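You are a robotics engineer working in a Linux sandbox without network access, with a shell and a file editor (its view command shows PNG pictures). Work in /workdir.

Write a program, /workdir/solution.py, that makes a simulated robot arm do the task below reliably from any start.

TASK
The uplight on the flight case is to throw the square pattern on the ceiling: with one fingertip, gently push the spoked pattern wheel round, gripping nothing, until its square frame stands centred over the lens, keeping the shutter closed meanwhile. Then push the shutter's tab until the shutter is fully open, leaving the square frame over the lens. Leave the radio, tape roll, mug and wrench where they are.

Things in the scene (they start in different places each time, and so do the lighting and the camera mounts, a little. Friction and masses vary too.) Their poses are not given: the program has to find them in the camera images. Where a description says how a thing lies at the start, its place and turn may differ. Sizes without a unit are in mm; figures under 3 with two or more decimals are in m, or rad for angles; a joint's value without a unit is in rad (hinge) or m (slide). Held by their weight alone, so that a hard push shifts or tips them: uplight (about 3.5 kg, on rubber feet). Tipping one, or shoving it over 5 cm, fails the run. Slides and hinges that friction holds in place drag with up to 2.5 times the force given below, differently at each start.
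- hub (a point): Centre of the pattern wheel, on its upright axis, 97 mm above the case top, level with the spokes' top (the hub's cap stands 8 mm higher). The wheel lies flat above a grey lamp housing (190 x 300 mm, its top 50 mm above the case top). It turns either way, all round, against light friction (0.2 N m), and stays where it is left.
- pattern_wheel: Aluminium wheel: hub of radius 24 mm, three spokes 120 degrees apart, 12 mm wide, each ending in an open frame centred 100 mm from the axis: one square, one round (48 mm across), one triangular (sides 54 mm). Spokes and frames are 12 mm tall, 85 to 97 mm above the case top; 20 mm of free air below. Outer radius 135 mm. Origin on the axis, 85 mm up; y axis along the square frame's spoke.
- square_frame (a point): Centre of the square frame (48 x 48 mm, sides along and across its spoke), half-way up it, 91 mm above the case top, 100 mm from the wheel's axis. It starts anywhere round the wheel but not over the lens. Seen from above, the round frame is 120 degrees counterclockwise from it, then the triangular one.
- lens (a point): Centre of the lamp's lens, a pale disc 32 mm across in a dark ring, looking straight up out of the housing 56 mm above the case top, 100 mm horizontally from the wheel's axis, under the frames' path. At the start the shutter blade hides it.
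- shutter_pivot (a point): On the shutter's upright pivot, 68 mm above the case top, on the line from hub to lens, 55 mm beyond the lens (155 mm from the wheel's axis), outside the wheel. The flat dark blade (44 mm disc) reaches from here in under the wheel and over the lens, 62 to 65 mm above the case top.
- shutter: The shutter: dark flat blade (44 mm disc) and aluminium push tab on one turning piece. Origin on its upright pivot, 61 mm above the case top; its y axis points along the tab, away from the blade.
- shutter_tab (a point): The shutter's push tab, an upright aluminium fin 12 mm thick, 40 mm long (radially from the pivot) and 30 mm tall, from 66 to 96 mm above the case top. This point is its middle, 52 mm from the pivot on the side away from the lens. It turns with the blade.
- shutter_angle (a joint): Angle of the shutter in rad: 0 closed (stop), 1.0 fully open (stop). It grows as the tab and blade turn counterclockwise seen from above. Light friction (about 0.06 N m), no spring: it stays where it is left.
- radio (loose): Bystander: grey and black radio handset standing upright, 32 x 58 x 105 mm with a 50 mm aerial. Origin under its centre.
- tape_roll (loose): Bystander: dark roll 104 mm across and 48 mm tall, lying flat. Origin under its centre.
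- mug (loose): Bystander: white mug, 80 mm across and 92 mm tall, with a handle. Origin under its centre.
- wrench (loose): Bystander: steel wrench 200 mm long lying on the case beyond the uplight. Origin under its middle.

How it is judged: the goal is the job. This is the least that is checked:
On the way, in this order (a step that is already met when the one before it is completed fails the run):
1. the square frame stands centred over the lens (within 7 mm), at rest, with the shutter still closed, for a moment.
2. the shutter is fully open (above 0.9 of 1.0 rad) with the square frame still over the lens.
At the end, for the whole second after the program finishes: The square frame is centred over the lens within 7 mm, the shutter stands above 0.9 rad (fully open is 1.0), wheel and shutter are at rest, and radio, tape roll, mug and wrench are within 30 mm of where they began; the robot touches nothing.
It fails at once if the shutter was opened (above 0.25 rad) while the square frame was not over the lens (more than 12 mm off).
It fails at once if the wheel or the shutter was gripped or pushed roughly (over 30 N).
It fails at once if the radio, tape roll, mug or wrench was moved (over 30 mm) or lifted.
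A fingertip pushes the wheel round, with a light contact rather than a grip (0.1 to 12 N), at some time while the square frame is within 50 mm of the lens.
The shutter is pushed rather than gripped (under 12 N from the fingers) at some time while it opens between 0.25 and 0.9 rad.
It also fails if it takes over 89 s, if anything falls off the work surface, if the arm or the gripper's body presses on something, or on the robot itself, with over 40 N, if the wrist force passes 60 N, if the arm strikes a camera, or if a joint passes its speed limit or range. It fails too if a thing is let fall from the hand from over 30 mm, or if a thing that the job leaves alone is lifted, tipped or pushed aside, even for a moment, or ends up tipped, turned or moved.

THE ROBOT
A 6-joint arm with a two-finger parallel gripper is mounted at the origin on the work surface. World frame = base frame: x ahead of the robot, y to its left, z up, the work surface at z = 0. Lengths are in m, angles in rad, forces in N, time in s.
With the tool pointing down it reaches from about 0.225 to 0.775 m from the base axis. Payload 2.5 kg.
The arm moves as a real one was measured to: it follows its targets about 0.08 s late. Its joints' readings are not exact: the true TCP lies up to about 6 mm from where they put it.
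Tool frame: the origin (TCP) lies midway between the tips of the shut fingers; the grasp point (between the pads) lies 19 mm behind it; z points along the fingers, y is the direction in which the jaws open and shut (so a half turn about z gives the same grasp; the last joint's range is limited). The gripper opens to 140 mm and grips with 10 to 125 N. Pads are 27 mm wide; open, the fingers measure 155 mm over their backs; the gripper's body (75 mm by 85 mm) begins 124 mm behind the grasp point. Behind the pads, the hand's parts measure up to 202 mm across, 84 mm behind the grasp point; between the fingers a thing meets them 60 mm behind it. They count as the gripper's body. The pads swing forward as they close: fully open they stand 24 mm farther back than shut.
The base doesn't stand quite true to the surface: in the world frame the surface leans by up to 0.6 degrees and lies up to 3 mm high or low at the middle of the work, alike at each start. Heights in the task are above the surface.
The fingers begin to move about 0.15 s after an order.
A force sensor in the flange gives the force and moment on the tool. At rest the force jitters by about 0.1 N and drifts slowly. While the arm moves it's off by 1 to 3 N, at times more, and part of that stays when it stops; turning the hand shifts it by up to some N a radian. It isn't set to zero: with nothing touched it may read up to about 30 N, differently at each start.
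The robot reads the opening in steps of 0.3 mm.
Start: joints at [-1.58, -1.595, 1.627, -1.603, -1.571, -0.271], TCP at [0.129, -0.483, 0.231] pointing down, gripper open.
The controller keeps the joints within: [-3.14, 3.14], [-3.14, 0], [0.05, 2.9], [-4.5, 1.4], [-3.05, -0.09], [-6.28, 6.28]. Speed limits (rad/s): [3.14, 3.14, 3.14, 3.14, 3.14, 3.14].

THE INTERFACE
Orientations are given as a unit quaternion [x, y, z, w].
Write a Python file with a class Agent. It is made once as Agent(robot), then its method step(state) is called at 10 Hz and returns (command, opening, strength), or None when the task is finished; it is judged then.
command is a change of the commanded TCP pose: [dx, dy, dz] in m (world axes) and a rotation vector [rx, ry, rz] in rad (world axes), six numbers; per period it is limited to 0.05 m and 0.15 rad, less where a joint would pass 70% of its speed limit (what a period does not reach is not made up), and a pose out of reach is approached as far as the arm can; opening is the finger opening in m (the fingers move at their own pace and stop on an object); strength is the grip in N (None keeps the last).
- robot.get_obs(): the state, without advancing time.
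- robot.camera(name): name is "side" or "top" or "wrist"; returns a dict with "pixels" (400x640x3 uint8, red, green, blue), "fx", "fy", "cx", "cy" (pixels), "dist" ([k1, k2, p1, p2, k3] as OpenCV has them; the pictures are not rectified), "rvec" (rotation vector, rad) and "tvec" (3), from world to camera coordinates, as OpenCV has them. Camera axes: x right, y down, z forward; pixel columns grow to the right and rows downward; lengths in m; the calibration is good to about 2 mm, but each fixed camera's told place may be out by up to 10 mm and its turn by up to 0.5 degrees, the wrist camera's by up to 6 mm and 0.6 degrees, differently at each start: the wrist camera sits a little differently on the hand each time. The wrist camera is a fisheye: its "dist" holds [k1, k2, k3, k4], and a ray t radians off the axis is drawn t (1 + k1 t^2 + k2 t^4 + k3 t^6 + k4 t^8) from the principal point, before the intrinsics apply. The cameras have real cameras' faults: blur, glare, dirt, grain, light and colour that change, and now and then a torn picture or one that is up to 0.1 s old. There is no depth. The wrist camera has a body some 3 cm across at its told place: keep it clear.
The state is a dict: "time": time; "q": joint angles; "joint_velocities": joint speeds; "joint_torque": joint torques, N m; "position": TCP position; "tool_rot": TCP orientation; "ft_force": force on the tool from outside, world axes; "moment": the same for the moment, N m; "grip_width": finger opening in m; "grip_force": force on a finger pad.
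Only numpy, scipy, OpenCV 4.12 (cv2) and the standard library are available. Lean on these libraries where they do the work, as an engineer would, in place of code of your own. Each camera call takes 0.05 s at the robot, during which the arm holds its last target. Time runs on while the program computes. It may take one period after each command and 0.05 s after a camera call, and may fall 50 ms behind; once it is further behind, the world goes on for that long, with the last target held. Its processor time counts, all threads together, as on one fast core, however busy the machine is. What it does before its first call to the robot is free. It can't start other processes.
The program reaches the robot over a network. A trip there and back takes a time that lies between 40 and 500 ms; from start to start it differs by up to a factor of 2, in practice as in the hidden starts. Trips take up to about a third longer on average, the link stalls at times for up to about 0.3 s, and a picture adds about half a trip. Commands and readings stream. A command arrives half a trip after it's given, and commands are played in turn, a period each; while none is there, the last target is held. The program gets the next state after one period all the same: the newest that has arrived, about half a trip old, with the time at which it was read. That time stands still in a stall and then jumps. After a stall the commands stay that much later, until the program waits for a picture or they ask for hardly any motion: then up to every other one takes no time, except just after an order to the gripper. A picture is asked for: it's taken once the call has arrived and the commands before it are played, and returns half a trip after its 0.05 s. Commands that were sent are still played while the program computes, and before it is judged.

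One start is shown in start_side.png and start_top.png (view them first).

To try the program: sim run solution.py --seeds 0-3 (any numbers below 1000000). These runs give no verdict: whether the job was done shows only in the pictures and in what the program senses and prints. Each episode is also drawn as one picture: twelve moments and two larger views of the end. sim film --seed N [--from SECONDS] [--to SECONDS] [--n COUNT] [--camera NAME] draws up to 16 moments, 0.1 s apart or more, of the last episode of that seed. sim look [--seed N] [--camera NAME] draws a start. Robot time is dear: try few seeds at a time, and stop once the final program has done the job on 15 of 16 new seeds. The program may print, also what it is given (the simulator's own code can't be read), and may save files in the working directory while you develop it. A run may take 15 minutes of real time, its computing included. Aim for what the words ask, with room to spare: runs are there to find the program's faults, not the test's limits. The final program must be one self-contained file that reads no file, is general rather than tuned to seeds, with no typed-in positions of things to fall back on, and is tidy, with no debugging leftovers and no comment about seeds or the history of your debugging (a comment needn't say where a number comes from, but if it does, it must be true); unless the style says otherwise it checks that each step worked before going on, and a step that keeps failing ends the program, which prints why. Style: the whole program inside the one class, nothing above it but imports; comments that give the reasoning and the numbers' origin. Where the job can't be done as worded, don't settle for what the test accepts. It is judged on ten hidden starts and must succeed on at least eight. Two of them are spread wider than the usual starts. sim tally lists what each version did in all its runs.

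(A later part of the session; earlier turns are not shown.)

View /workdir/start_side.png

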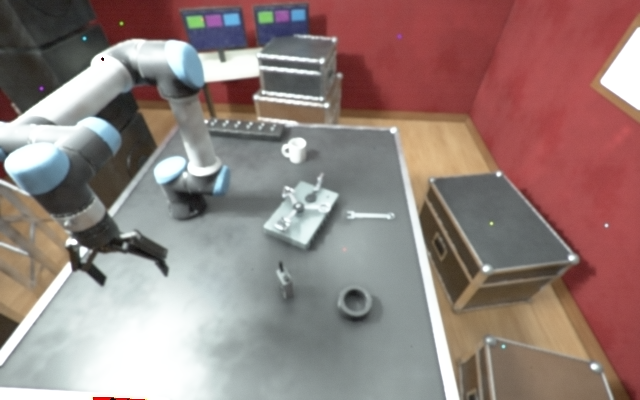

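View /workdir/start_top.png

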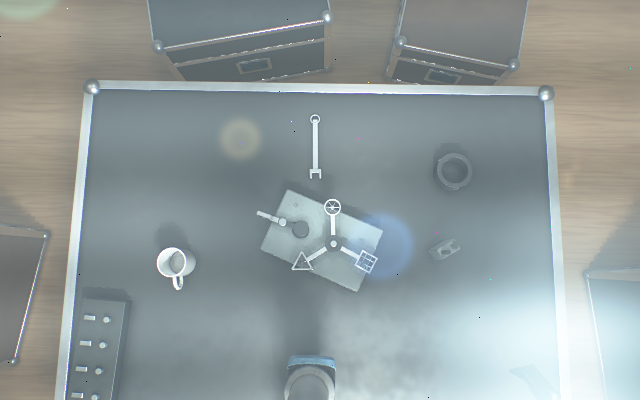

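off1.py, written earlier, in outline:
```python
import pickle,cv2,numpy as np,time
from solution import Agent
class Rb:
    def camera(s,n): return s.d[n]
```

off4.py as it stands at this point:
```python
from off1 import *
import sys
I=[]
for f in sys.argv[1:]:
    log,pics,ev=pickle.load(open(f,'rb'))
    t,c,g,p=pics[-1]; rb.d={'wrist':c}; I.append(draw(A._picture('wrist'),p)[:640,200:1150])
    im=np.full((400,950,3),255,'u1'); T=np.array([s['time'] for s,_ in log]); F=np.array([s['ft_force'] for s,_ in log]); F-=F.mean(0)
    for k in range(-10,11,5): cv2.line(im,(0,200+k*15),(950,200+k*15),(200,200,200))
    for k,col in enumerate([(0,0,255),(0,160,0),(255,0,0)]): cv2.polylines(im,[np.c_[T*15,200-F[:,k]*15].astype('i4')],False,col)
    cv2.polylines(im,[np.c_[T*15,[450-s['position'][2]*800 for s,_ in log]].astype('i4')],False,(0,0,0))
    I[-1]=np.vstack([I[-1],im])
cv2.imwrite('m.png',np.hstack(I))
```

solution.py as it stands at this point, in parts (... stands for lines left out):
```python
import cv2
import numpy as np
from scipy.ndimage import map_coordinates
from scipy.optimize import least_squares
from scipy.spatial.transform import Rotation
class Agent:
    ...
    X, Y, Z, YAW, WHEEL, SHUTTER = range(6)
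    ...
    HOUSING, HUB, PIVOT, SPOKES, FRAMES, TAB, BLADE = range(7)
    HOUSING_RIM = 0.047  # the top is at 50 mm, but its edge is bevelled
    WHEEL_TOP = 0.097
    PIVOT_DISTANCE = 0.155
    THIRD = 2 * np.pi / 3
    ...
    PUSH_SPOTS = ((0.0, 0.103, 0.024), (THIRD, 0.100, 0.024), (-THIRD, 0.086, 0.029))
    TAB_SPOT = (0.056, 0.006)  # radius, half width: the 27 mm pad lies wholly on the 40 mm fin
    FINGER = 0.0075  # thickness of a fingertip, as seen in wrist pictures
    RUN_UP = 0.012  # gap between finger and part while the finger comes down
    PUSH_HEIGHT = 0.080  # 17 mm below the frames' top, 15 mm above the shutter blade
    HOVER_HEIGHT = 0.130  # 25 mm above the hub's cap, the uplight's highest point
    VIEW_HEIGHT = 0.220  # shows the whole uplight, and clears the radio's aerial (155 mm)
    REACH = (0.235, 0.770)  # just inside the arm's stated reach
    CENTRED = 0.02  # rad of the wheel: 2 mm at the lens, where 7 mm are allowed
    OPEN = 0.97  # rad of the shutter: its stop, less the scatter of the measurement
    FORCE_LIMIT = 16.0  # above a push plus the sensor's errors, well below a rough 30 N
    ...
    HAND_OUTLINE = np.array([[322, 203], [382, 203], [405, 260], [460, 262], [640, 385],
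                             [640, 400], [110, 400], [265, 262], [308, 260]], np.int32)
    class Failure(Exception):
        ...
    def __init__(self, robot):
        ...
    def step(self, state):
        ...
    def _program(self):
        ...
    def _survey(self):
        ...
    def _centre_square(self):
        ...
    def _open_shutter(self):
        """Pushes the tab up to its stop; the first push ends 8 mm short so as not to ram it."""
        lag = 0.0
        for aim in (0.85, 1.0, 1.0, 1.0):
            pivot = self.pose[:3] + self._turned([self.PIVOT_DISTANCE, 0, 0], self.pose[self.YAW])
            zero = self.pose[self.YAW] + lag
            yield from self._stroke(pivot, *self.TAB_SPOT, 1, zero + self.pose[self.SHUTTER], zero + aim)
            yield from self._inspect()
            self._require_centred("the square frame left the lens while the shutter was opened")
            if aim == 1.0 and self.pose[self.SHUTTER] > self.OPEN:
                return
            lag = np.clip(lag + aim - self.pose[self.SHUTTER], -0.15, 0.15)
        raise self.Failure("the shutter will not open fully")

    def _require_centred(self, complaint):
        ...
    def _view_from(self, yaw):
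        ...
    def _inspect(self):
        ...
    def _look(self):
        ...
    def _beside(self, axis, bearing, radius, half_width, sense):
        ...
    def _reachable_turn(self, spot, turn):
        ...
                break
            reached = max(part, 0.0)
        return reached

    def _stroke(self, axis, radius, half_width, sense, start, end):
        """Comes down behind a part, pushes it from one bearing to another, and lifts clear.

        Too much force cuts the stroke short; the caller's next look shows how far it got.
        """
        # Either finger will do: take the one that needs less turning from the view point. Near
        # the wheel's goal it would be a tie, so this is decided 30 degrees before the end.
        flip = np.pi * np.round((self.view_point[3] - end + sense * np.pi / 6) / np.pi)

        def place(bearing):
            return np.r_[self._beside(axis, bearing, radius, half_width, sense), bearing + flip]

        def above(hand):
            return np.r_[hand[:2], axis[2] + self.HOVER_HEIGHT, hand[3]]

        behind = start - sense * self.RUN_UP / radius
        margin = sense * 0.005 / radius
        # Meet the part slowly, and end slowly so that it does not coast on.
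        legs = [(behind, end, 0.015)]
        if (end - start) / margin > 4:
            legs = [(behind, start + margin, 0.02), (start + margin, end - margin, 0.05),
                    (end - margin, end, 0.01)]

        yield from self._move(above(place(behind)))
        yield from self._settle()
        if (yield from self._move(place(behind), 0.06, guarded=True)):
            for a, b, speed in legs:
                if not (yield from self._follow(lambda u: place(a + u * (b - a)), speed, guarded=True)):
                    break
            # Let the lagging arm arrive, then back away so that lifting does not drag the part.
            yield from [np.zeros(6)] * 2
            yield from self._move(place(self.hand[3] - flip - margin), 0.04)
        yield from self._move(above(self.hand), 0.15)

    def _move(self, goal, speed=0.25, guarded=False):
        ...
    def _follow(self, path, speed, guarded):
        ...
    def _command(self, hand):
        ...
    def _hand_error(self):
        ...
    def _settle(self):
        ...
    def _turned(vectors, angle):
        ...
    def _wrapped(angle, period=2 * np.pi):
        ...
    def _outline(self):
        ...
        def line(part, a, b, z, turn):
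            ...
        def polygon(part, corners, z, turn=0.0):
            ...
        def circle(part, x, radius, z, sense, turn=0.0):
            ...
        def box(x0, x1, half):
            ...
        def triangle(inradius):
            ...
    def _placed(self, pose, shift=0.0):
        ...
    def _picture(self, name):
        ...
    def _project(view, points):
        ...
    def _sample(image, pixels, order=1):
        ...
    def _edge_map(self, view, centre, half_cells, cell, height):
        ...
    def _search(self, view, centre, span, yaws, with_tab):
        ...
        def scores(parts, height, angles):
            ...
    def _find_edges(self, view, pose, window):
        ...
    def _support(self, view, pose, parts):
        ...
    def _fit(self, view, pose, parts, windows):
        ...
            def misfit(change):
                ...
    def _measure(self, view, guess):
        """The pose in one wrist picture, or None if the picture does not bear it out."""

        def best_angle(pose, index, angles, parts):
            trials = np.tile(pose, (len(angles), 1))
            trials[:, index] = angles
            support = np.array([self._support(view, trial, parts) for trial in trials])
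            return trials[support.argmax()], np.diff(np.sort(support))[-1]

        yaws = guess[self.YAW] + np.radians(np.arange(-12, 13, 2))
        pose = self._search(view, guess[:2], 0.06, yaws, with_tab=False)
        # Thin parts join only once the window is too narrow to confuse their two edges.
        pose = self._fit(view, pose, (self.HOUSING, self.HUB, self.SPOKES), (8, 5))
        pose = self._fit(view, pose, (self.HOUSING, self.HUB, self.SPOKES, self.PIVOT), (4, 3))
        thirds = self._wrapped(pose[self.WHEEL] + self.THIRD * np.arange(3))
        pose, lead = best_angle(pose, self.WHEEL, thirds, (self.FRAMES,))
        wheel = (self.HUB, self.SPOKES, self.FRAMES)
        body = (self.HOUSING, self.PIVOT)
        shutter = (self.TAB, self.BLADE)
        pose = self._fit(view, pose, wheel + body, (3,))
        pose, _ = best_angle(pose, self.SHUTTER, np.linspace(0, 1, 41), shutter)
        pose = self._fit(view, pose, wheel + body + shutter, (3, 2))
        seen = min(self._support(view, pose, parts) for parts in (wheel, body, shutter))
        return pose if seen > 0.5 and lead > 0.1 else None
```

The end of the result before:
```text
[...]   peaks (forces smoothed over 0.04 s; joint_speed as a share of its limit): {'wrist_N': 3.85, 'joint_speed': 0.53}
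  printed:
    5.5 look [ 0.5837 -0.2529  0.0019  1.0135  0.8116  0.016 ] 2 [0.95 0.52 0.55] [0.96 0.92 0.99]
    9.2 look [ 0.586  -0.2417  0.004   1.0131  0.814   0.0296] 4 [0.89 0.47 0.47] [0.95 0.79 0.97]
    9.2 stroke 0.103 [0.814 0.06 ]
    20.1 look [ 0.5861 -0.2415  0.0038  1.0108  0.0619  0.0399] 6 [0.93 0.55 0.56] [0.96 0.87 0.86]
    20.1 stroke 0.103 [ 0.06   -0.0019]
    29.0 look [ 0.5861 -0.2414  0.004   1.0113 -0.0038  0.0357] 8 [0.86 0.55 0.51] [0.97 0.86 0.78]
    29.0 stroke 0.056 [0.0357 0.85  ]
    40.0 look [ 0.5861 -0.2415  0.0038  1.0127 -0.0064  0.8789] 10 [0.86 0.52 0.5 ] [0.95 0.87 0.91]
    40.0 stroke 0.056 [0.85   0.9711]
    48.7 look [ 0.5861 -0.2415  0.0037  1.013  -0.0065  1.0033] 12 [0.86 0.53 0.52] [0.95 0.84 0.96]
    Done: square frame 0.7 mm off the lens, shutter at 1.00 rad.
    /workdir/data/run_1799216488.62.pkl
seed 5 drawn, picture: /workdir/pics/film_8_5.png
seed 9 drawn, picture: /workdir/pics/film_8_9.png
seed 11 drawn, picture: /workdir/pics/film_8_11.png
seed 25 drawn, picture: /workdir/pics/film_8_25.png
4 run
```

```bash
cd /workdir; cp dbg.py dbg_tri.py; echo "Agent.PUSH_SPOTS=Base.PUSH_SPOTS[2:]" >> dbg_tri.py
cp dbg.py dbg_reach.py; cat >> dbg_reach.py <<'E'
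B2=Agent
class Agent(B2):
    REACH=(.235,.68); n=0
    def _look(s):
        s.n+=1
        if s.n in (2,4,5): return None
        return (yield from super()._look())
E
sim run dbg_tri.py --seeds 3 & sim run dbg_reach.py --seeds 23; wait
```

```bash
cd /workdir; cat > ends.py <<'E'
from off1 import *
import sys
I=[]
for f in sys.argv[1:]:
    log,pics,ev=pickle.load(open(f,'rb')); t,c,g,p=pics[-1]; rb.d={'wrist':c}; v=A._picture('wrist')
    u,w=np.meshgrid(np.arange(.06,.14,.00025),np.arange(.04,-.04,-.00025)); col=[]
    for z in (.056,.097):
        P=(A._turned(np.dstack([u,w,0*u+z]).reshape(-1,3),p[3])+p[:3]).reshape(*u.shape,3)
        im=cv2.remap(c['pixels'][...,::-1],A._project(v,P).astype('f4'),None,cv2.INTER_CUBIC)
        cv2.circle(im,(160,160),64,(0,0,255)) if z<.06 else cv2.rectangle(im,(64,64),(256,256),(0,0,255)); col.append(im)
    I.append(np.vstack(col))
cv2.imwrite('m.png',np.hstack(I))
E
python3 ends.py $(ls data/run_* | head -6)
cat > stress.py <<'E'
from off1 import *
import glob
from multiprocessing import Pool
def job(a):
    f,i,kind=a; rng=np.random.default_rng(abs(hash(a))%2**32)
    t,c,g,p=pickle.load(open(f,'rb'))[1][i]; im=c['pixels'].astype('f4')
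    if kind=='noise': im+=rng.normal(0,25,im.shape)
    if kind=='blur': im=cv2.GaussianBlur(im,(0,0),2)+rng.normal(0,5,im.shape)
    if kind=='burn': im=im*2+20
    if kind=='dark': im=im*.25+rng.normal(0,4,im.shape)
    if kind=='tear': r=rng.integers(80,220); im[r:]=np.roll(im[r:],12,1)
    if kind=='blob':
        q=A._project(c,A._placed(p)[A.parts==rng.choice([1,2,5])]).mean(0); y,x=np.mgrid[:400,:640]; al=np.clip(1.5-np.hypot(x-q[0],y-q[1])/35,0,.95)[...,None]; im=im*(1-al)+al*120+rng.normal(0,4,im.shape)
    rb.d={'wrist':dict(c,pixels=im.clip(0,255).astype('u1'))}; q=A._measure(A._picture('wrist'),g)
    return None if q is None else abs(A._wrapped(q-p))
with Pool(4) as P:
  for kind in 'noise blur burn dark tear blob'.split():
    r=P.map(job,[(f,i,kind) for f in sorted(glob.glob('data/run_*'))[:6] for i in (0,2,4,6,8,10)]); ok=[x for x in r if x is not None]
    print(kind,len(ok),len(r),np.max(ok,0),np.median(ok,0))
E
python3 stress.py
```

View /workdir/m.png

```text
seed 3: ran (50.88 s, 3.42 s of it while the program computed)
  peaks (forces smoothed over 0.04 s; joint_speed as a share of its limit): {'wrist_N': 3.22, 'joint_speed': 0.55}
  printed:
    6.0 look [ 0.5926 -0.0517  0.0048  1.5193  1.2354  0.0414] 2 [0.96 0.58 0.6 ] [0.97 0.91 1.  ]
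    9.9 look [ 0.591  -0.0497  0.0059  1.5223  1.2316  0.0336] 4 [0.95 0.47 0.48] [0.97 0.95 0.99]
    9.9 stroke 0.086 [-0.8628 -2.0344]
    21.3 look [ 0.5909 -0.0497  0.0061  1.5214  0.1051  0.0355] 6 [0.94 0.54 0.58] [0.96 0.95 0.94]
    21.3 stroke 0.086 [-2.0344 -2.1395]
    29.9 look [ 0.5908 -0.0497  0.0063  1.5202  0.0037  0.039 ] 8 [0.94 0.57 0.56] [0.97 0.93 0.79]
    29.9 stroke 0.056 [0.039 0.85 ]
    40.7 look [ 0.5909 -0.0496  0.0063  1.5199  0.0035  0.8885] 10 [0.92 0.53 0.54] [0.96 0.94 0.95]
    40.7 stroke 0.056 [0.85   0.9615]
    49.5 look [ 0.5909 -0.0497  0.0062  1.5204  0.0032  0.9982] 12 [0.93 0.54 0.54] [0.96 0.93 0.97]
    Done: square frame 0.3 mm off the lens, shutter at 1.00 rad.
    /workdir/data/run_1799216553.16.pkl
seed 3 drawn, picture: /workdir/pics/film_9_3.png
1 run
seed 23: ran (59.1 s, 3.61 s of it while the program computed)
  peaks (forces smoothed over 0.04 s; joint_speed as a share of its limit): {'wrist_N': 4.15, 'joint_speed': 0.53}
  printed:
    6.5 look [ 0.6204  0.029   0.0079  1.6928 -2.4766  0.078 ] 2 [0.79 0.43 0.41] [0.87 0.87 0.92]
    11.5 look [ 0.6148  0.0263  0.0086  1.6962 -2.4767  0.0735] 4 [0.82 0.46 0.5 ] [0.91 0.89 0.87]
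    11.5 stroke 0.086 [-4.5711 -2.1831]
    28.9 look [ 0.6136  0.0255  0.0082  1.6936 -0.0508  0.0778] 6 [0.72 0.4  0.38] [0.86 0.94 0.74]
    28.9 stroke 0.103 [-0.0508 -0.0127]
    37.9 look [ 0.6142  0.0256  0.0083  1.6951 -0.0113  0.0765] 8 [0.75 0.45 0.39] [0.84 0.93 0.77]
    37.9 stroke 0.056 [0.0765 0.85  ]
    48.9 look [ 0.6141  0.0255  0.0082  1.6937 -0.0095  0.8967] 10 [0.72 0.43 0.41] [0.82 0.94 0.9 ]
    48.9 stroke 0.056 [0.85   0.9533]
    57.7 look [ 0.6141  0.0256  0.0083  1.6938 -0.0095  0.9988] 12 [0.72 0.43 0.41] [0.82 0.92 0.91]
    Done: square frame 0.9 mm off the lens, shutter at 1.00 rad.
    /workdir/data/run_1799216558.70.pkl
seed 23 drawn, picture: /workdir/pics/film_10_23.png
1 run
```

```text
noise 33 36 [0.0001 0.0001 0.0004 0.0021 0.0019 0.0107] [0.     0.     0.0001 0.0005 0.0005 0.0034]
blur 33 36 [0.0002 0.0001 0.0007 0.0045 0.0049 0.0219] [0.     0.     0.0002 0.0009 0.001  0.0047]
burn 32 36 [0.0005 0.0002 0.0006 0.0031 0.0055 0.0063] [0.0001 0.     0.0002 0.0005 0.001  0.0011]
dark 35 36 [0.0001 0.0001 0.0003 0.0019 0.0018 0.0096] [0.     0.     0.0001 0.0004 0.0005 0.0017]
tear 25 36 [0.0073 0.0095 0.0069 0.0147 0.035  0.8909] [0.0001 0.0001 0.0005 0.001  0.001  0.0016]
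blob 29 36 [0.0001 0.0001 0.0004 0.0017 0.0016 0.8178] [0.     0.     0.0001 0.0003 0.0002 0.001 ]
```

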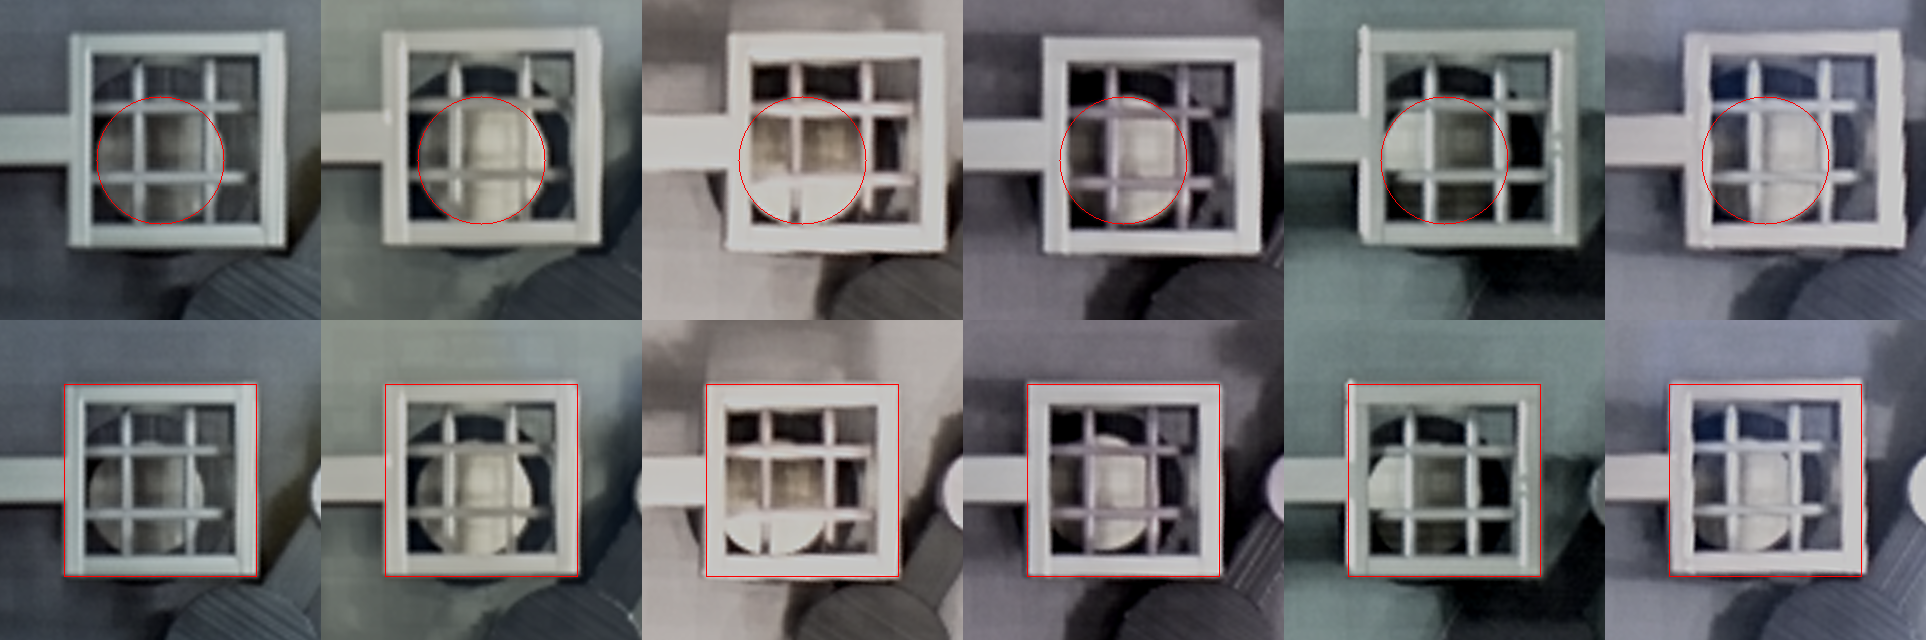

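```bash
cd /workdir; python3 - <<'E'
s=open('stress.py').read()
s=s.replace("abs(hash(a))%2**32","__import__('zlib').crc32(str(a).encode())")
s=s.replace("def job","""S=[]; orig=A._support
def sup(v,p,parts):
    r=orig(v,p,parts); S.append((r,v,p)); return r
A._support=sup
def job""").replace("    rb.d={'wrist':dict","    S.clear(); rb.d={'wrist':dict")
s=s.replace("    return None if q","""    _,v,l=S[-1]; e=abs(A._wrapped(l-p))
    if kind!='tear' and (q is None or e[5]>.05): print('  ',f[-9:],i,kind,'REJ' if q is None else 'BAD',e[3:].round(3),np.round([x[0] for x in S[:3]],2),np.round([orig(v,l,(k,)) for k in range(7)],2),flush=True)
    return None if q""").replace('[:6]','').replace("rng.choice([1,2,5])","rng.choice([1,2,5,5,5])")
open('stress.py','w').write(s)
E
python3 stress.py; python3 off4.py data/run_1799216558.70.pkl data/run_1799216491.64.pkl
```

View /workdir/m.png

```text
   41.59.pkl 10 noise REJ [0.    0.    0.006] [0.95 0.39 0.34] [0.72 0.71 1.   1.   0.94 0.97 0.07]
   91.64.pkl 0 noise REJ [0.002 0.002 0.006] [0.88 0.35 0.33] [0.78 0.91 1.   1.   0.92 0.38 0.36]
   91.64.pkl 0 blur REJ [0.002 0.002 0.002] [0.85 0.38 0.38] [0.79 0.97 1.   1.   0.95 0.41 0.39]
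   88.70.pkl 2 blur REJ [0.003 0.002 0.013] [0.88 0.34 0.32] [0.79 0.8  0.91 1.   0.93 0.79 0.23]
   91.64.pkl 0 burn REJ [0.003 0.002 0.113] [0.79 0.4  0.46] [0.81 0.98 0.36 0.99 0.88 0.   0.7 ]
   91.64.pkl 6 burn REJ [0.001 0.    0.008] [0.82 0.5  0.5 ] [0.85 1.   0.64 0.89 0.84 0.03 0.7 ]
   91.64.pkl 2 burn REJ [0.002 0.    0.006] [0.83 0.44 0.52] [0.81 0.95 0.64 0.91 0.88 0.09 0.8 ]
   91.64.pkl 4 burn REJ [0.003 0.001 0.019] [0.75 0.55 0.51] [0.86 0.98 0.64 0.94 0.82 0.   0.64]
   58.70.pkl 6 burn REJ [0.002 2.12  0.002] [0.21 0.28 0.23] [0.8  0.94 0.59 0.26 0.28 0.68 0.52]
   58.70.pkl 2 burn REJ [0.002 2.539 0.001] [0.13 0.16 0.13] [0.75 0.86 0.68 0.18 0.16 0.68 0.86]
   58.70.pkl 8 burn REJ [0.003 2.126 0.006] [0.18 0.22 0.17] [0.78 0.94 0.68 0.26 0.22 0.76 0.73]
   58.70.pkl 4 burn REJ [0.001 2.092 0.001] [0.17 0.24 0.15] [0.77 0.88 0.5  0.1  0.26 0.74 0.45]
   58.70.pkl 10 burn REJ [0.003 2.125 0.01 ] [0.16 0.21 0.16] [0.78 0.94 0.64 0.26 0.22 0.53 0.82]
   41.59.pkl 10 dark REJ [0.    0.    0.003] [0.95 0.41 0.39] [0.78 0.79 1.   1.   0.94 1.   0.11]
   91.64.pkl 0 dark REJ [0.001 0.001 0.004] [0.89 0.38 0.36] [0.82 0.97 1.   1.   0.92 0.62 0.39]
   41.60.pkl 6 blob REJ [0.001 0.001 0.054] [0.96 0.47 0.49] [0.92 0.98 1.   1.   0.96 0.   0.64]
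   41.59.pkl 2 blob REJ [0.002 0.001 0.015] [0.96 0.5  0.46] [0.86 0.98 1.   1.   0.95 0.   0.86]
   41.59.pkl 8 blob REJ [0.    0.    0.003] [0.96 0.48 0.49] [0.81 0.95 1.   1.   0.96 0.   0.75]
   41.60.pkl 4 blob REJ [0.001 0.001 0.009] [0.95 0.49 0.51] [0.94 0.98 1.   1.   0.96 0.   0.73]
   41.59.pkl 10 blob REJ [0.    0.    0.932] [0.95 0.48 0.5 ] [0.83 0.97 1.   1.   0.95 0.   0.61]
   41.59.pkl 4 blob REJ [0.    0.001 0.008] [0.96 0.49 0.5 ] [0.88 1.   1.   1.   0.96 0.   0.82]
   88.62.pkl 6 blob REJ [0.001 0.001 0.021] [0.87 0.51 0.48] [0.81 1.   1.   1.   0.95 0.03 0.55]
   88.67.pkl 8 blob REJ [0.001 0.001 0.004] [0.88 0.5  0.47] [0.78 0.98 1.   1.   0.94 0.06 0.82]
   88.67.pkl 4 blob REJ [0.001 0.001 0.003] [0.88 0.51 0.5 ] [0.86 1.   1.   1.   0.96 0.03 0.84]
   88.62.pkl 10 blob BAD [0.002 0.002 0.926] [0.9  0.48 0.49] [0.77 0.98 1.   1.   0.93 0.35 0.75]
   91.64.pkl 6 blob REJ [0.002 0.002 0.01 ] [0.92 0.49 0.47] [0.84 0.98 1.   1.   0.97 0.   0.7 ]
   91.64.pkl 2 blob REJ [0.001 0.001 0.008] [0.88 0.5  0.51] [0.78 0.98 1.   1.   0.95 0.   0.75]
   88.70.pkl 10 blob REJ [0.001 0.001 0.813] [0.92 0.48 0.48] [0.72 0.92 1.   1.   0.92 0.29 0.66]
   53.16.pkl 6 blob REJ [0.001 0.001 0.011] [0.94 0.5  0.49] [0.89 1.   1.   1.   0.95 0.12 0.59]
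   58.70.pkl 6 blob REJ [0.001 0.001 0.004] [0.73 0.38 0.36] [0.92 0.95 1.   1.   0.73 0.12 0.59]
   58.70.pkl 4 blob REJ [0.002 0.003 0.013] [0.66 0.32 0.35] [0.88 0.94 1.   1.   0.67 0.15 0.52]
noise 46 48 [0.0001 0.0001 0.0004 0.002  0.0045 0.0095] [0.     0.     0.0001 0.0005 0.0006 0.0022]
blur 46 48 [0.0002 0.0002 0.0007 0.0036 0.0051 0.0208] [0.     0.     0.0001 0.001  0.0012 0.0036]
burn 39 48 [0.0005 0.0002 0.0006 0.0031 0.0055 0.0067] [0.0001 0.     0.0002 0.0006 0.0012 0.0013]
dark 46 48 [0.0002 0.0001 0.0004 0.0014 0.0038 0.0091] [0.     0.     0.0001 0.0004 0.0004 0.0017]
tear 38 48 [0.0075 0.0107 0.0029 0.006  0.0118 0.0394] [0.0008 0.008  0.0004 0.0011 0.0017 0.005 ]
blob 33 48 [0.0001 0.0001 0.0002 0.0018 0.0019 0.9262] [0.     0.     0.0001 0.0002 0.0003 0.0008]
```

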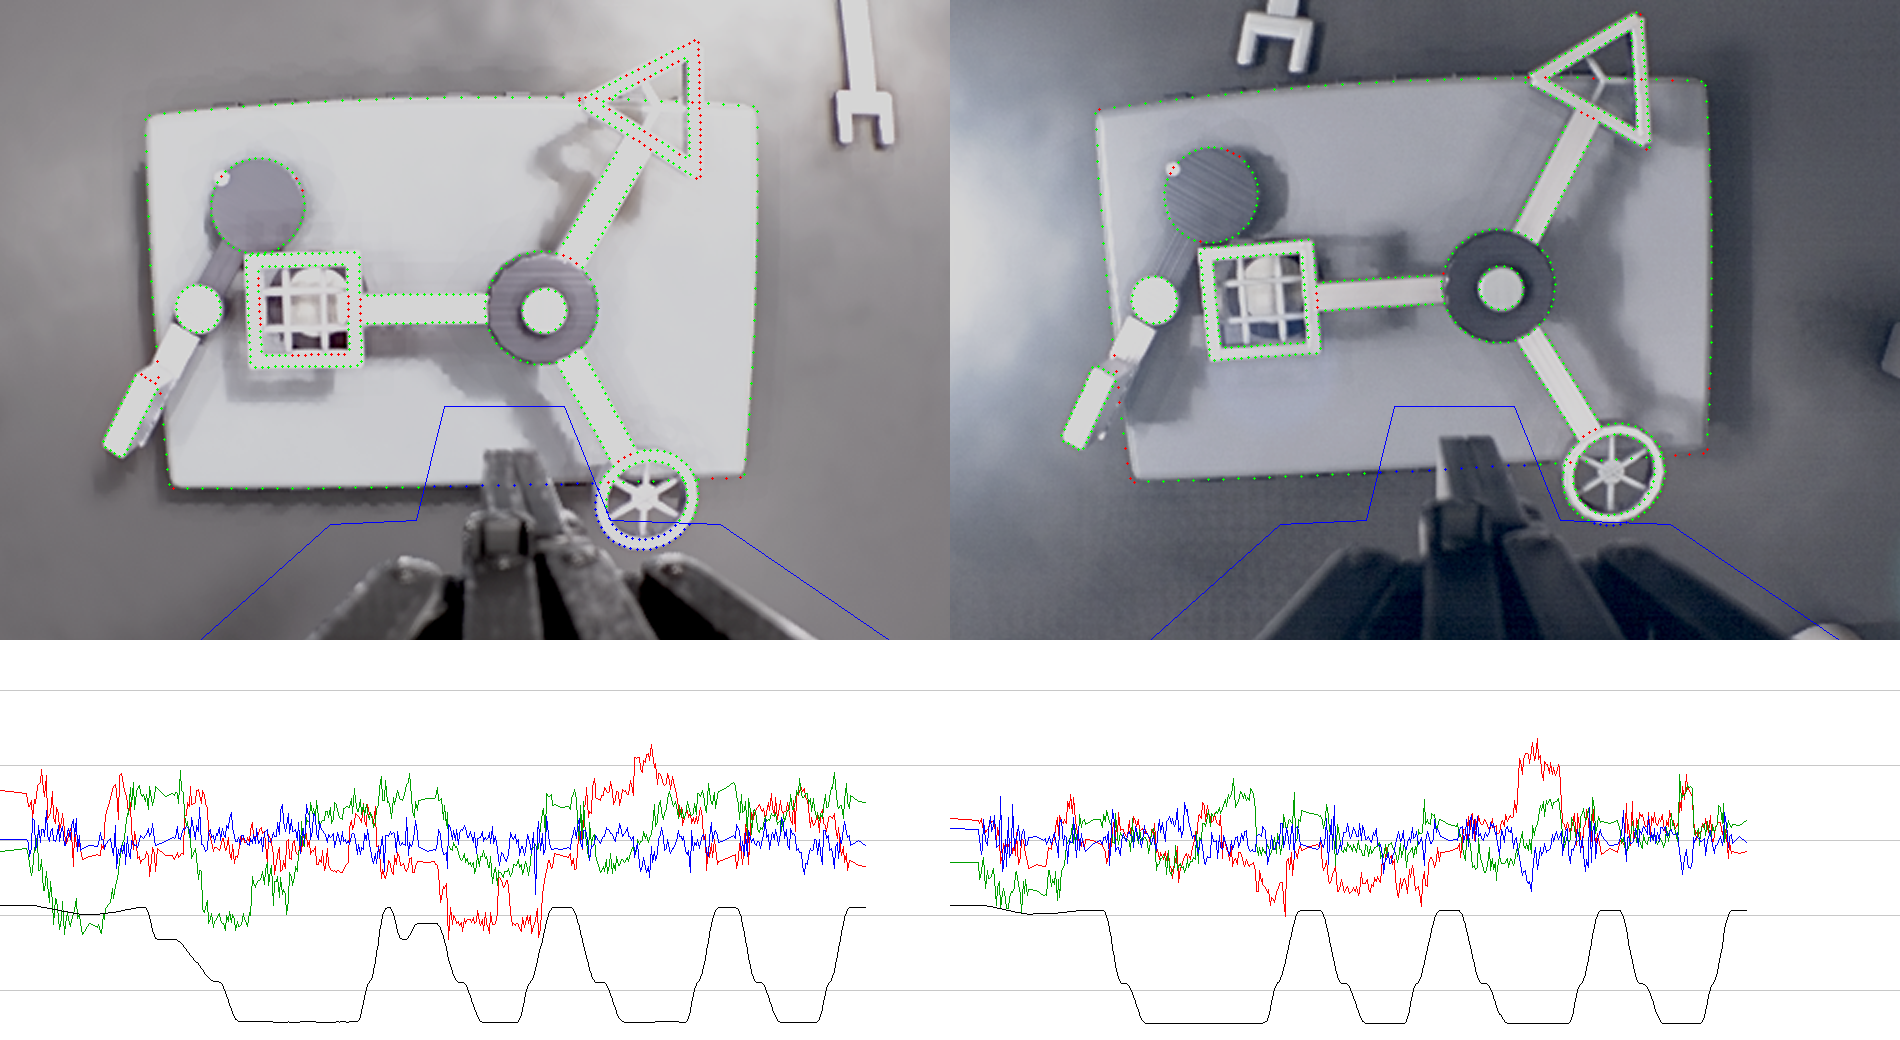

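```bash
cd /workdir; python3 - <<'E'
s=open('solution.py').read()
def rep(a,b):
    global s
    assert s.count(a)==1,a
    s=s.replace(a,b)
rep('''            yield from self._stroke(pivot, *self.TAB_SPOT, 1, zero + self.pose[self.SHUTTER], zero + aim)
''','''            shutter = self.pose[self.SHUTTER]
            reached = yield from self._stroke(pivot, *self.TAB_SPOT, 1, zero + shutter, zero + aim)
            self.pose[self.SHUTTER] = max(shutter, reached - zero)  # where to look for it
''')
rep('''        Too much force cuts the stroke short; the caller's next look shows how far it got.
''','''        Returns the bearing that the finger reached: too much force cuts the stroke short.
''')
rep('''        yield from self._move(above(place(behind)))
''','''        reached = behind
        yield from self._move(above(place(behind)))
''')
rep('''            # Let the lagging arm''','''            reached = self.hand[3] - flip
            # Let the lagging arm''')
rep("place(self.hand[3] - flip - margin)","place(reached - margin)")
rep('''above(self.hand), 0.15)
''','''above(self.hand), 0.15)
        return reached
''')
rep('''        pose, _ = best_angle(pose, self.SHUTTER, np.linspace(0, 1, 41), shutter)
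''','''        # Only angles near the expected one are tried: the lens's dark ring resembles the blade.
        angles = np.linspace(0, 1, 41)
        pose, _ = best_angle(pose, self.SHUTTER, angles[np.abs(angles - guess[self.SHUTTER]) < 0.25], shutter)
''')
rep('''        return pose if seen > 0.5 and lead > 0.1 else None''','''        # A clear picture bears out about 0.9 of the edges, and the right frames lead by about 0.4.
        return pose if seen > 0.45 and lead > 0.1 else None''')
open('solution.py','w').write(s)
E
sed -i "s/A._measure(A._picture('wrist'),g)/A._measure(A._picture('wrist'),np.r_[g[:5],{8:.85,10:1.}.get(i,g[5])])/" stress.py; python3 stress.py | grep -v REJ; sim run solution.py --seeds 1000-1007
```

```text
noise 47 48 [0.0001 0.0001 0.0004 0.002  0.0045 0.0095] [0.     0.     0.0001 0.0005 0.0005 0.0023]
blur 47 48 [0.0002 0.0002 0.0007 0.0036 0.0051 0.0208] [0.0001 0.     0.0002 0.0011 0.0012 0.0038]
burn 40 48 [0.0005 0.0002 0.0006 0.0031 0.0055 0.0067] [0.0001 0.     0.0002 0.0006 0.0012 0.0016]
dark 48 48 [0.0002 0.0001 0.0004 0.0014 0.0038 0.0091] [0.     0.     0.0001 0.0004 0.0004 0.0017]
tear 39 48 [0.0075 0.0107 0.0033 0.006  0.0118 0.0394] [0.001  0.008  0.0004 0.0011 0.0017 0.0056]
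blob 37 48 [0.0001 0.0001 0.0002 0.0016 0.0017 0.0155] [0.     0.     0.0001 0.0003 0.0004 0.0008]
seed 1000: ran (55.88 s, 3.15 s of it while the program computed)
  peaks (forces smoothed over 0.04 s; joint_speed as a share of its limit): {'wrist_N': 3.48, 'joint_speed': 0.56}
  printed:
    Done: square frame 0.4 mm off the lens, shutter at 0.99 rad.
seed 1001: ran (52.37 s, 3.17 s of it while the program computed)
  peaks (forces smoothed over 0.04 s; joint_speed as a share of its limit): {'wrist_N': 4.78, 'joint_speed': 0.56}
  printed:
    Done: square frame 0.4 mm off the lens, shutter at 0.99 rad.
seed 1002: ran (54.37 s, 3.25 s of it while the program computed)
  peaks (forces smoothed over 0.04 s; joint_speed as a share of its limit): {'wrist_N': 4.32, 'joint_speed': 0.53}
  printed:
    Done: square frame 0.1 mm off the lens, shutter at 1.00 rad.
seed 1003: ran (53.31 s, 3.23 s of it while the program computed)
  peaks (forces smoothed over 0.04 s; joint_speed as a share of its limit): {'wrist_N': 4.74, 'joint_speed': 0.57}
  printed:
    Done: square frame 0.7 mm off the lens, shutter at 1.00 rad.
seed 1004: ran (54.33 s, 3.31 s of it while the program computed)
  peaks (forces smoothed over 0.04 s; joint_speed as a share of its limit): {'wrist_N': 3.89, 'joint_speed': 0.55}
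  printed:
    Done: square frame 0.2 mm off the lens, shutter at 1.00 rad.
seed 1005: ran (53.57 s, 3.32 s of it while the program computed)
  peaks (forces smoothed over 0.04 s; joint_speed as a share of its limit): {'wrist_N': 3.94, 'joint_speed': 0.55}
  printed:
    Done: square frame 0.4 mm off the lens, shutter at 0.99 rad.
seed 1006: ran (54.05 s, 3.26 s of it while the program computed)
  peaks (forces smoothed over 0.04 s; joint_speed as a share of its limit): {'wrist_N': 3.4, 'joint_speed': 0.53}
  printed:
    Done: square frame 0.2 mm off the lens, shutter at 1.00 rad.
seed 1007: ran (55.27 s, 3.32 s of it while the program computed)
  peaks (forces smoothed over 0.04 s; joint_speed as a share of its limit): {'wrist_N': 3.71, 'joint_speed': 0.54}
  printed:
    Done: square frame 0.0 mm off the lens, shutter at 1.00 rad.
seed 1000 drawn, picture: /workdir/pics/film_18_1000.png
seed 1001 drawn, picture: /workdir/pics/film_18_1001.png
seed 1002 drawn, picture: /workdir/pics/film_18_1002.png
seed 1003 drawn, picture: /workdir/pics/film_18_1003.png
seed 1004 drawn, picture: /workdir/pics/film_18_1004.png
seed 1005 drawn, picture: /workdir/pics/film_18_1005.png
seed 1006 drawn, picture: /workdir/pics/film_18_1006.png
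seed 1007 drawn, picture: /workdir/pics/film_18_1007.png
8 run
```

```bash
cd /workdir; sim run solution.py --seeds 1008-1015 | grep -v -e drawn -e printed; sim tally; python3 -c "
import cv2,glob,numpy as np
I=[]
for s in range(1000,1016):
    im=cv2.imread(glob.glob(f'pics/film_*_{s}.png')[-1])
    a=np.vstack([im[50:200,90:230],im[500:650,990:1130]])
    I.append(np.hstack([im[700:1000,150:490],a]))
cv2.imwrite('m.png',np.vstack([np.hstack(I[i:i+4]) for i in range(0,16,4)]))"
```

View /workdir/m.png

```text
seed 1008: ran (51.91 s, 3.23 s of it while the program computed)
  peaks (forces smoothed over 0.04 s; joint_speed as a share of its limit): {'wrist_N': 3.57, 'joint_speed': 0.59}
    Done: square frame 0.3 mm off the lens, shutter at 0.99 rad.
seed 1009: ran (53.14 s, 3.21 s of it while the program computed)
  peaks (forces smoothed over 0.04 s; joint_speed as a share of its limit): {'wrist_N': 4.16, 'joint_speed': 0.54}
    Done: square frame 0.3 mm off the lens, shutter at 1.00 rad.
seed 1010: ran (52.63 s, 2.96 s of it while the program computed)
  peaks (forces smoothed over 0.04 s; joint_speed as a share of its limit): {'wrist_N': 3.94, 'joint_speed': 0.55}
    Done: square frame 0.0 mm off the lens, shutter at 1.00 rad.
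seed 1011: ran (54.59 s, 3.26 s of it while the program computed)
  peaks (forces smoothed over 0.04 s; joint_speed as a share of its limit): {'wrist_N': 4.44, 'joint_speed': 0.56}
    Done: square frame 0.0 mm off the lens, shutter at 1.00 rad.
seed 1012: ran (56.31 s, 3.11 s of it while the program computed)
  peaks (forces smoothed over 0.04 s; joint_speed as a share of its limit): {'wrist_N': 3.96, 'joint_speed': 0.56}
    Done: square frame 0.1 mm off the lens, shutter at 1.00 rad.
seed 1013: ran (53.78 s, 3.31 s of it while the program computed)
  peaks (forces smoothed over 0.04 s; joint_speed as a share of its limit): {'wrist_N': 3.97, 'joint_speed': 0.54}
    Done: square frame 0.4 mm off the lens, shutter at 0.99 rad.
seed 1014: ran (56.1 s, 3.2 s of it while the program computed)
  peaks (forces smoothed over 0.04 s; joint_speed as a share of its limit): {'wrist_N': 5.26, 'joint_speed': 0.58}
    Done: square frame 0.2 mm off the lens, shutter at 1.01 rad.
seed 1015: ran (52.43 s, 3.23 s of it while the program computed)
  peaks (forces smoothed over 0.04 s; joint_speed as a share of its limit): {'wrist_N': 4.08, 'joint_speed': 0.55}
    Done: square frame 0.8 mm off the lens, shutter at 1.00 rad.
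8 run
version 1, probe0.py: 1 runs, on seeds 1; peak wrist force 0 N, highest fall 0 mm, largest shift of a thing to be left alone 0 mm
version 2, probe1.py: 1 runs, on seeds 1; peak wrist force 1 N, highest fall 0 mm, largest shift of a thing to be left alone 0 mm
version 3, dbg.py: 2 runs, on seeds 1-2; peak wrist force 4 N, highest fall 0 mm, largest shift of a thing to be left alone 0 mm
version 4, dbg.py: 4 runs, on seeds 5,9,11,25; peak wrist force 5 N, highest fall 0 mm, largest shift of a thing to be left alone 0 mm
version 5, dbg_tri.py: 1 runs, on seeds 3; peak wrist force 3 N, highest fall 0 mm, largest shift of a thing to be left alone 0 mm
version 6, dbg_reach.py: 1 runs, on seeds 23; peak wrist force 4 N, highest fall 0 mm, largest shift of a thing to be left alone 0 mm
version 7, solution.py as it stands: 16 runs, on seeds 1000-1015; peak wrist force 5 N, highest fall 0 mm, largest shift of a thing to be left alone 0 mm
```

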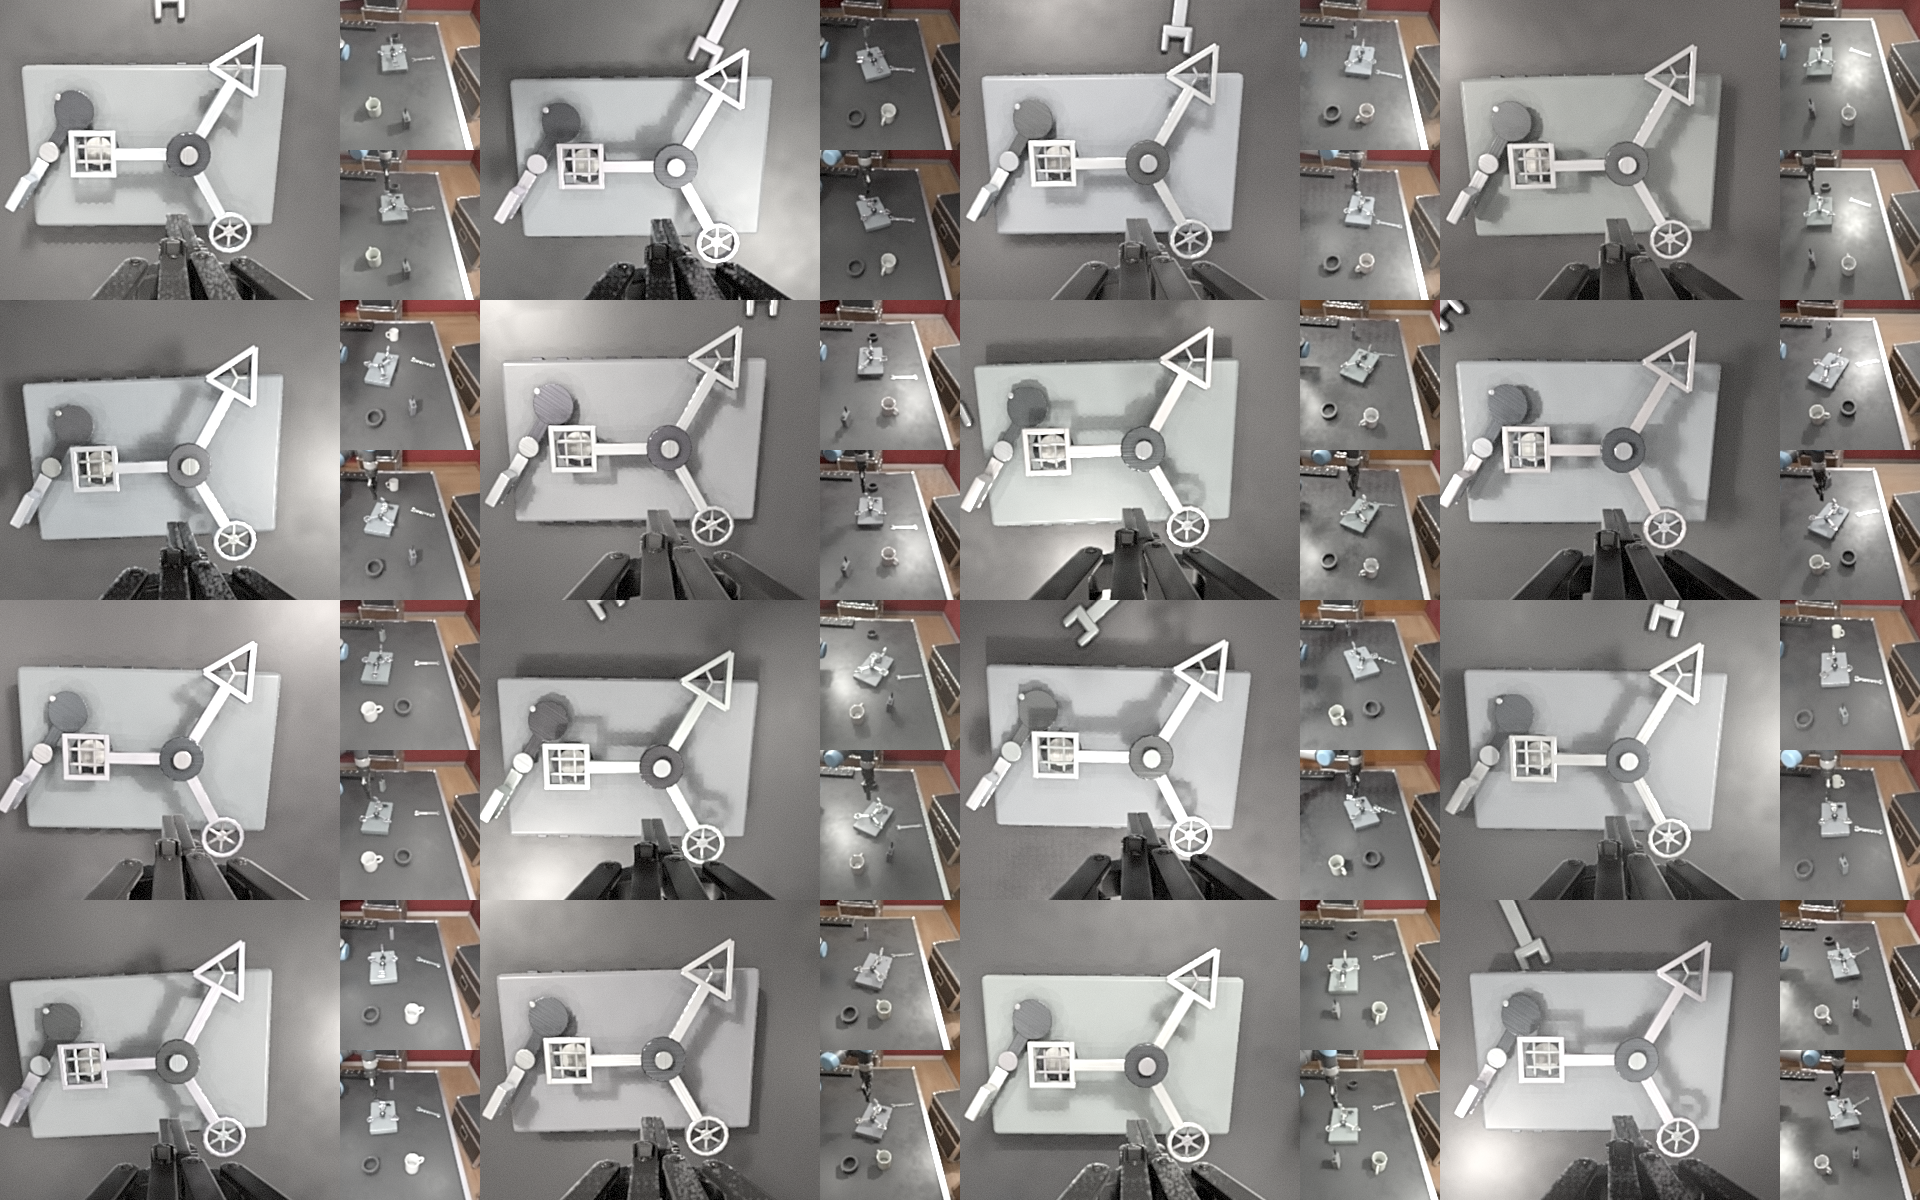

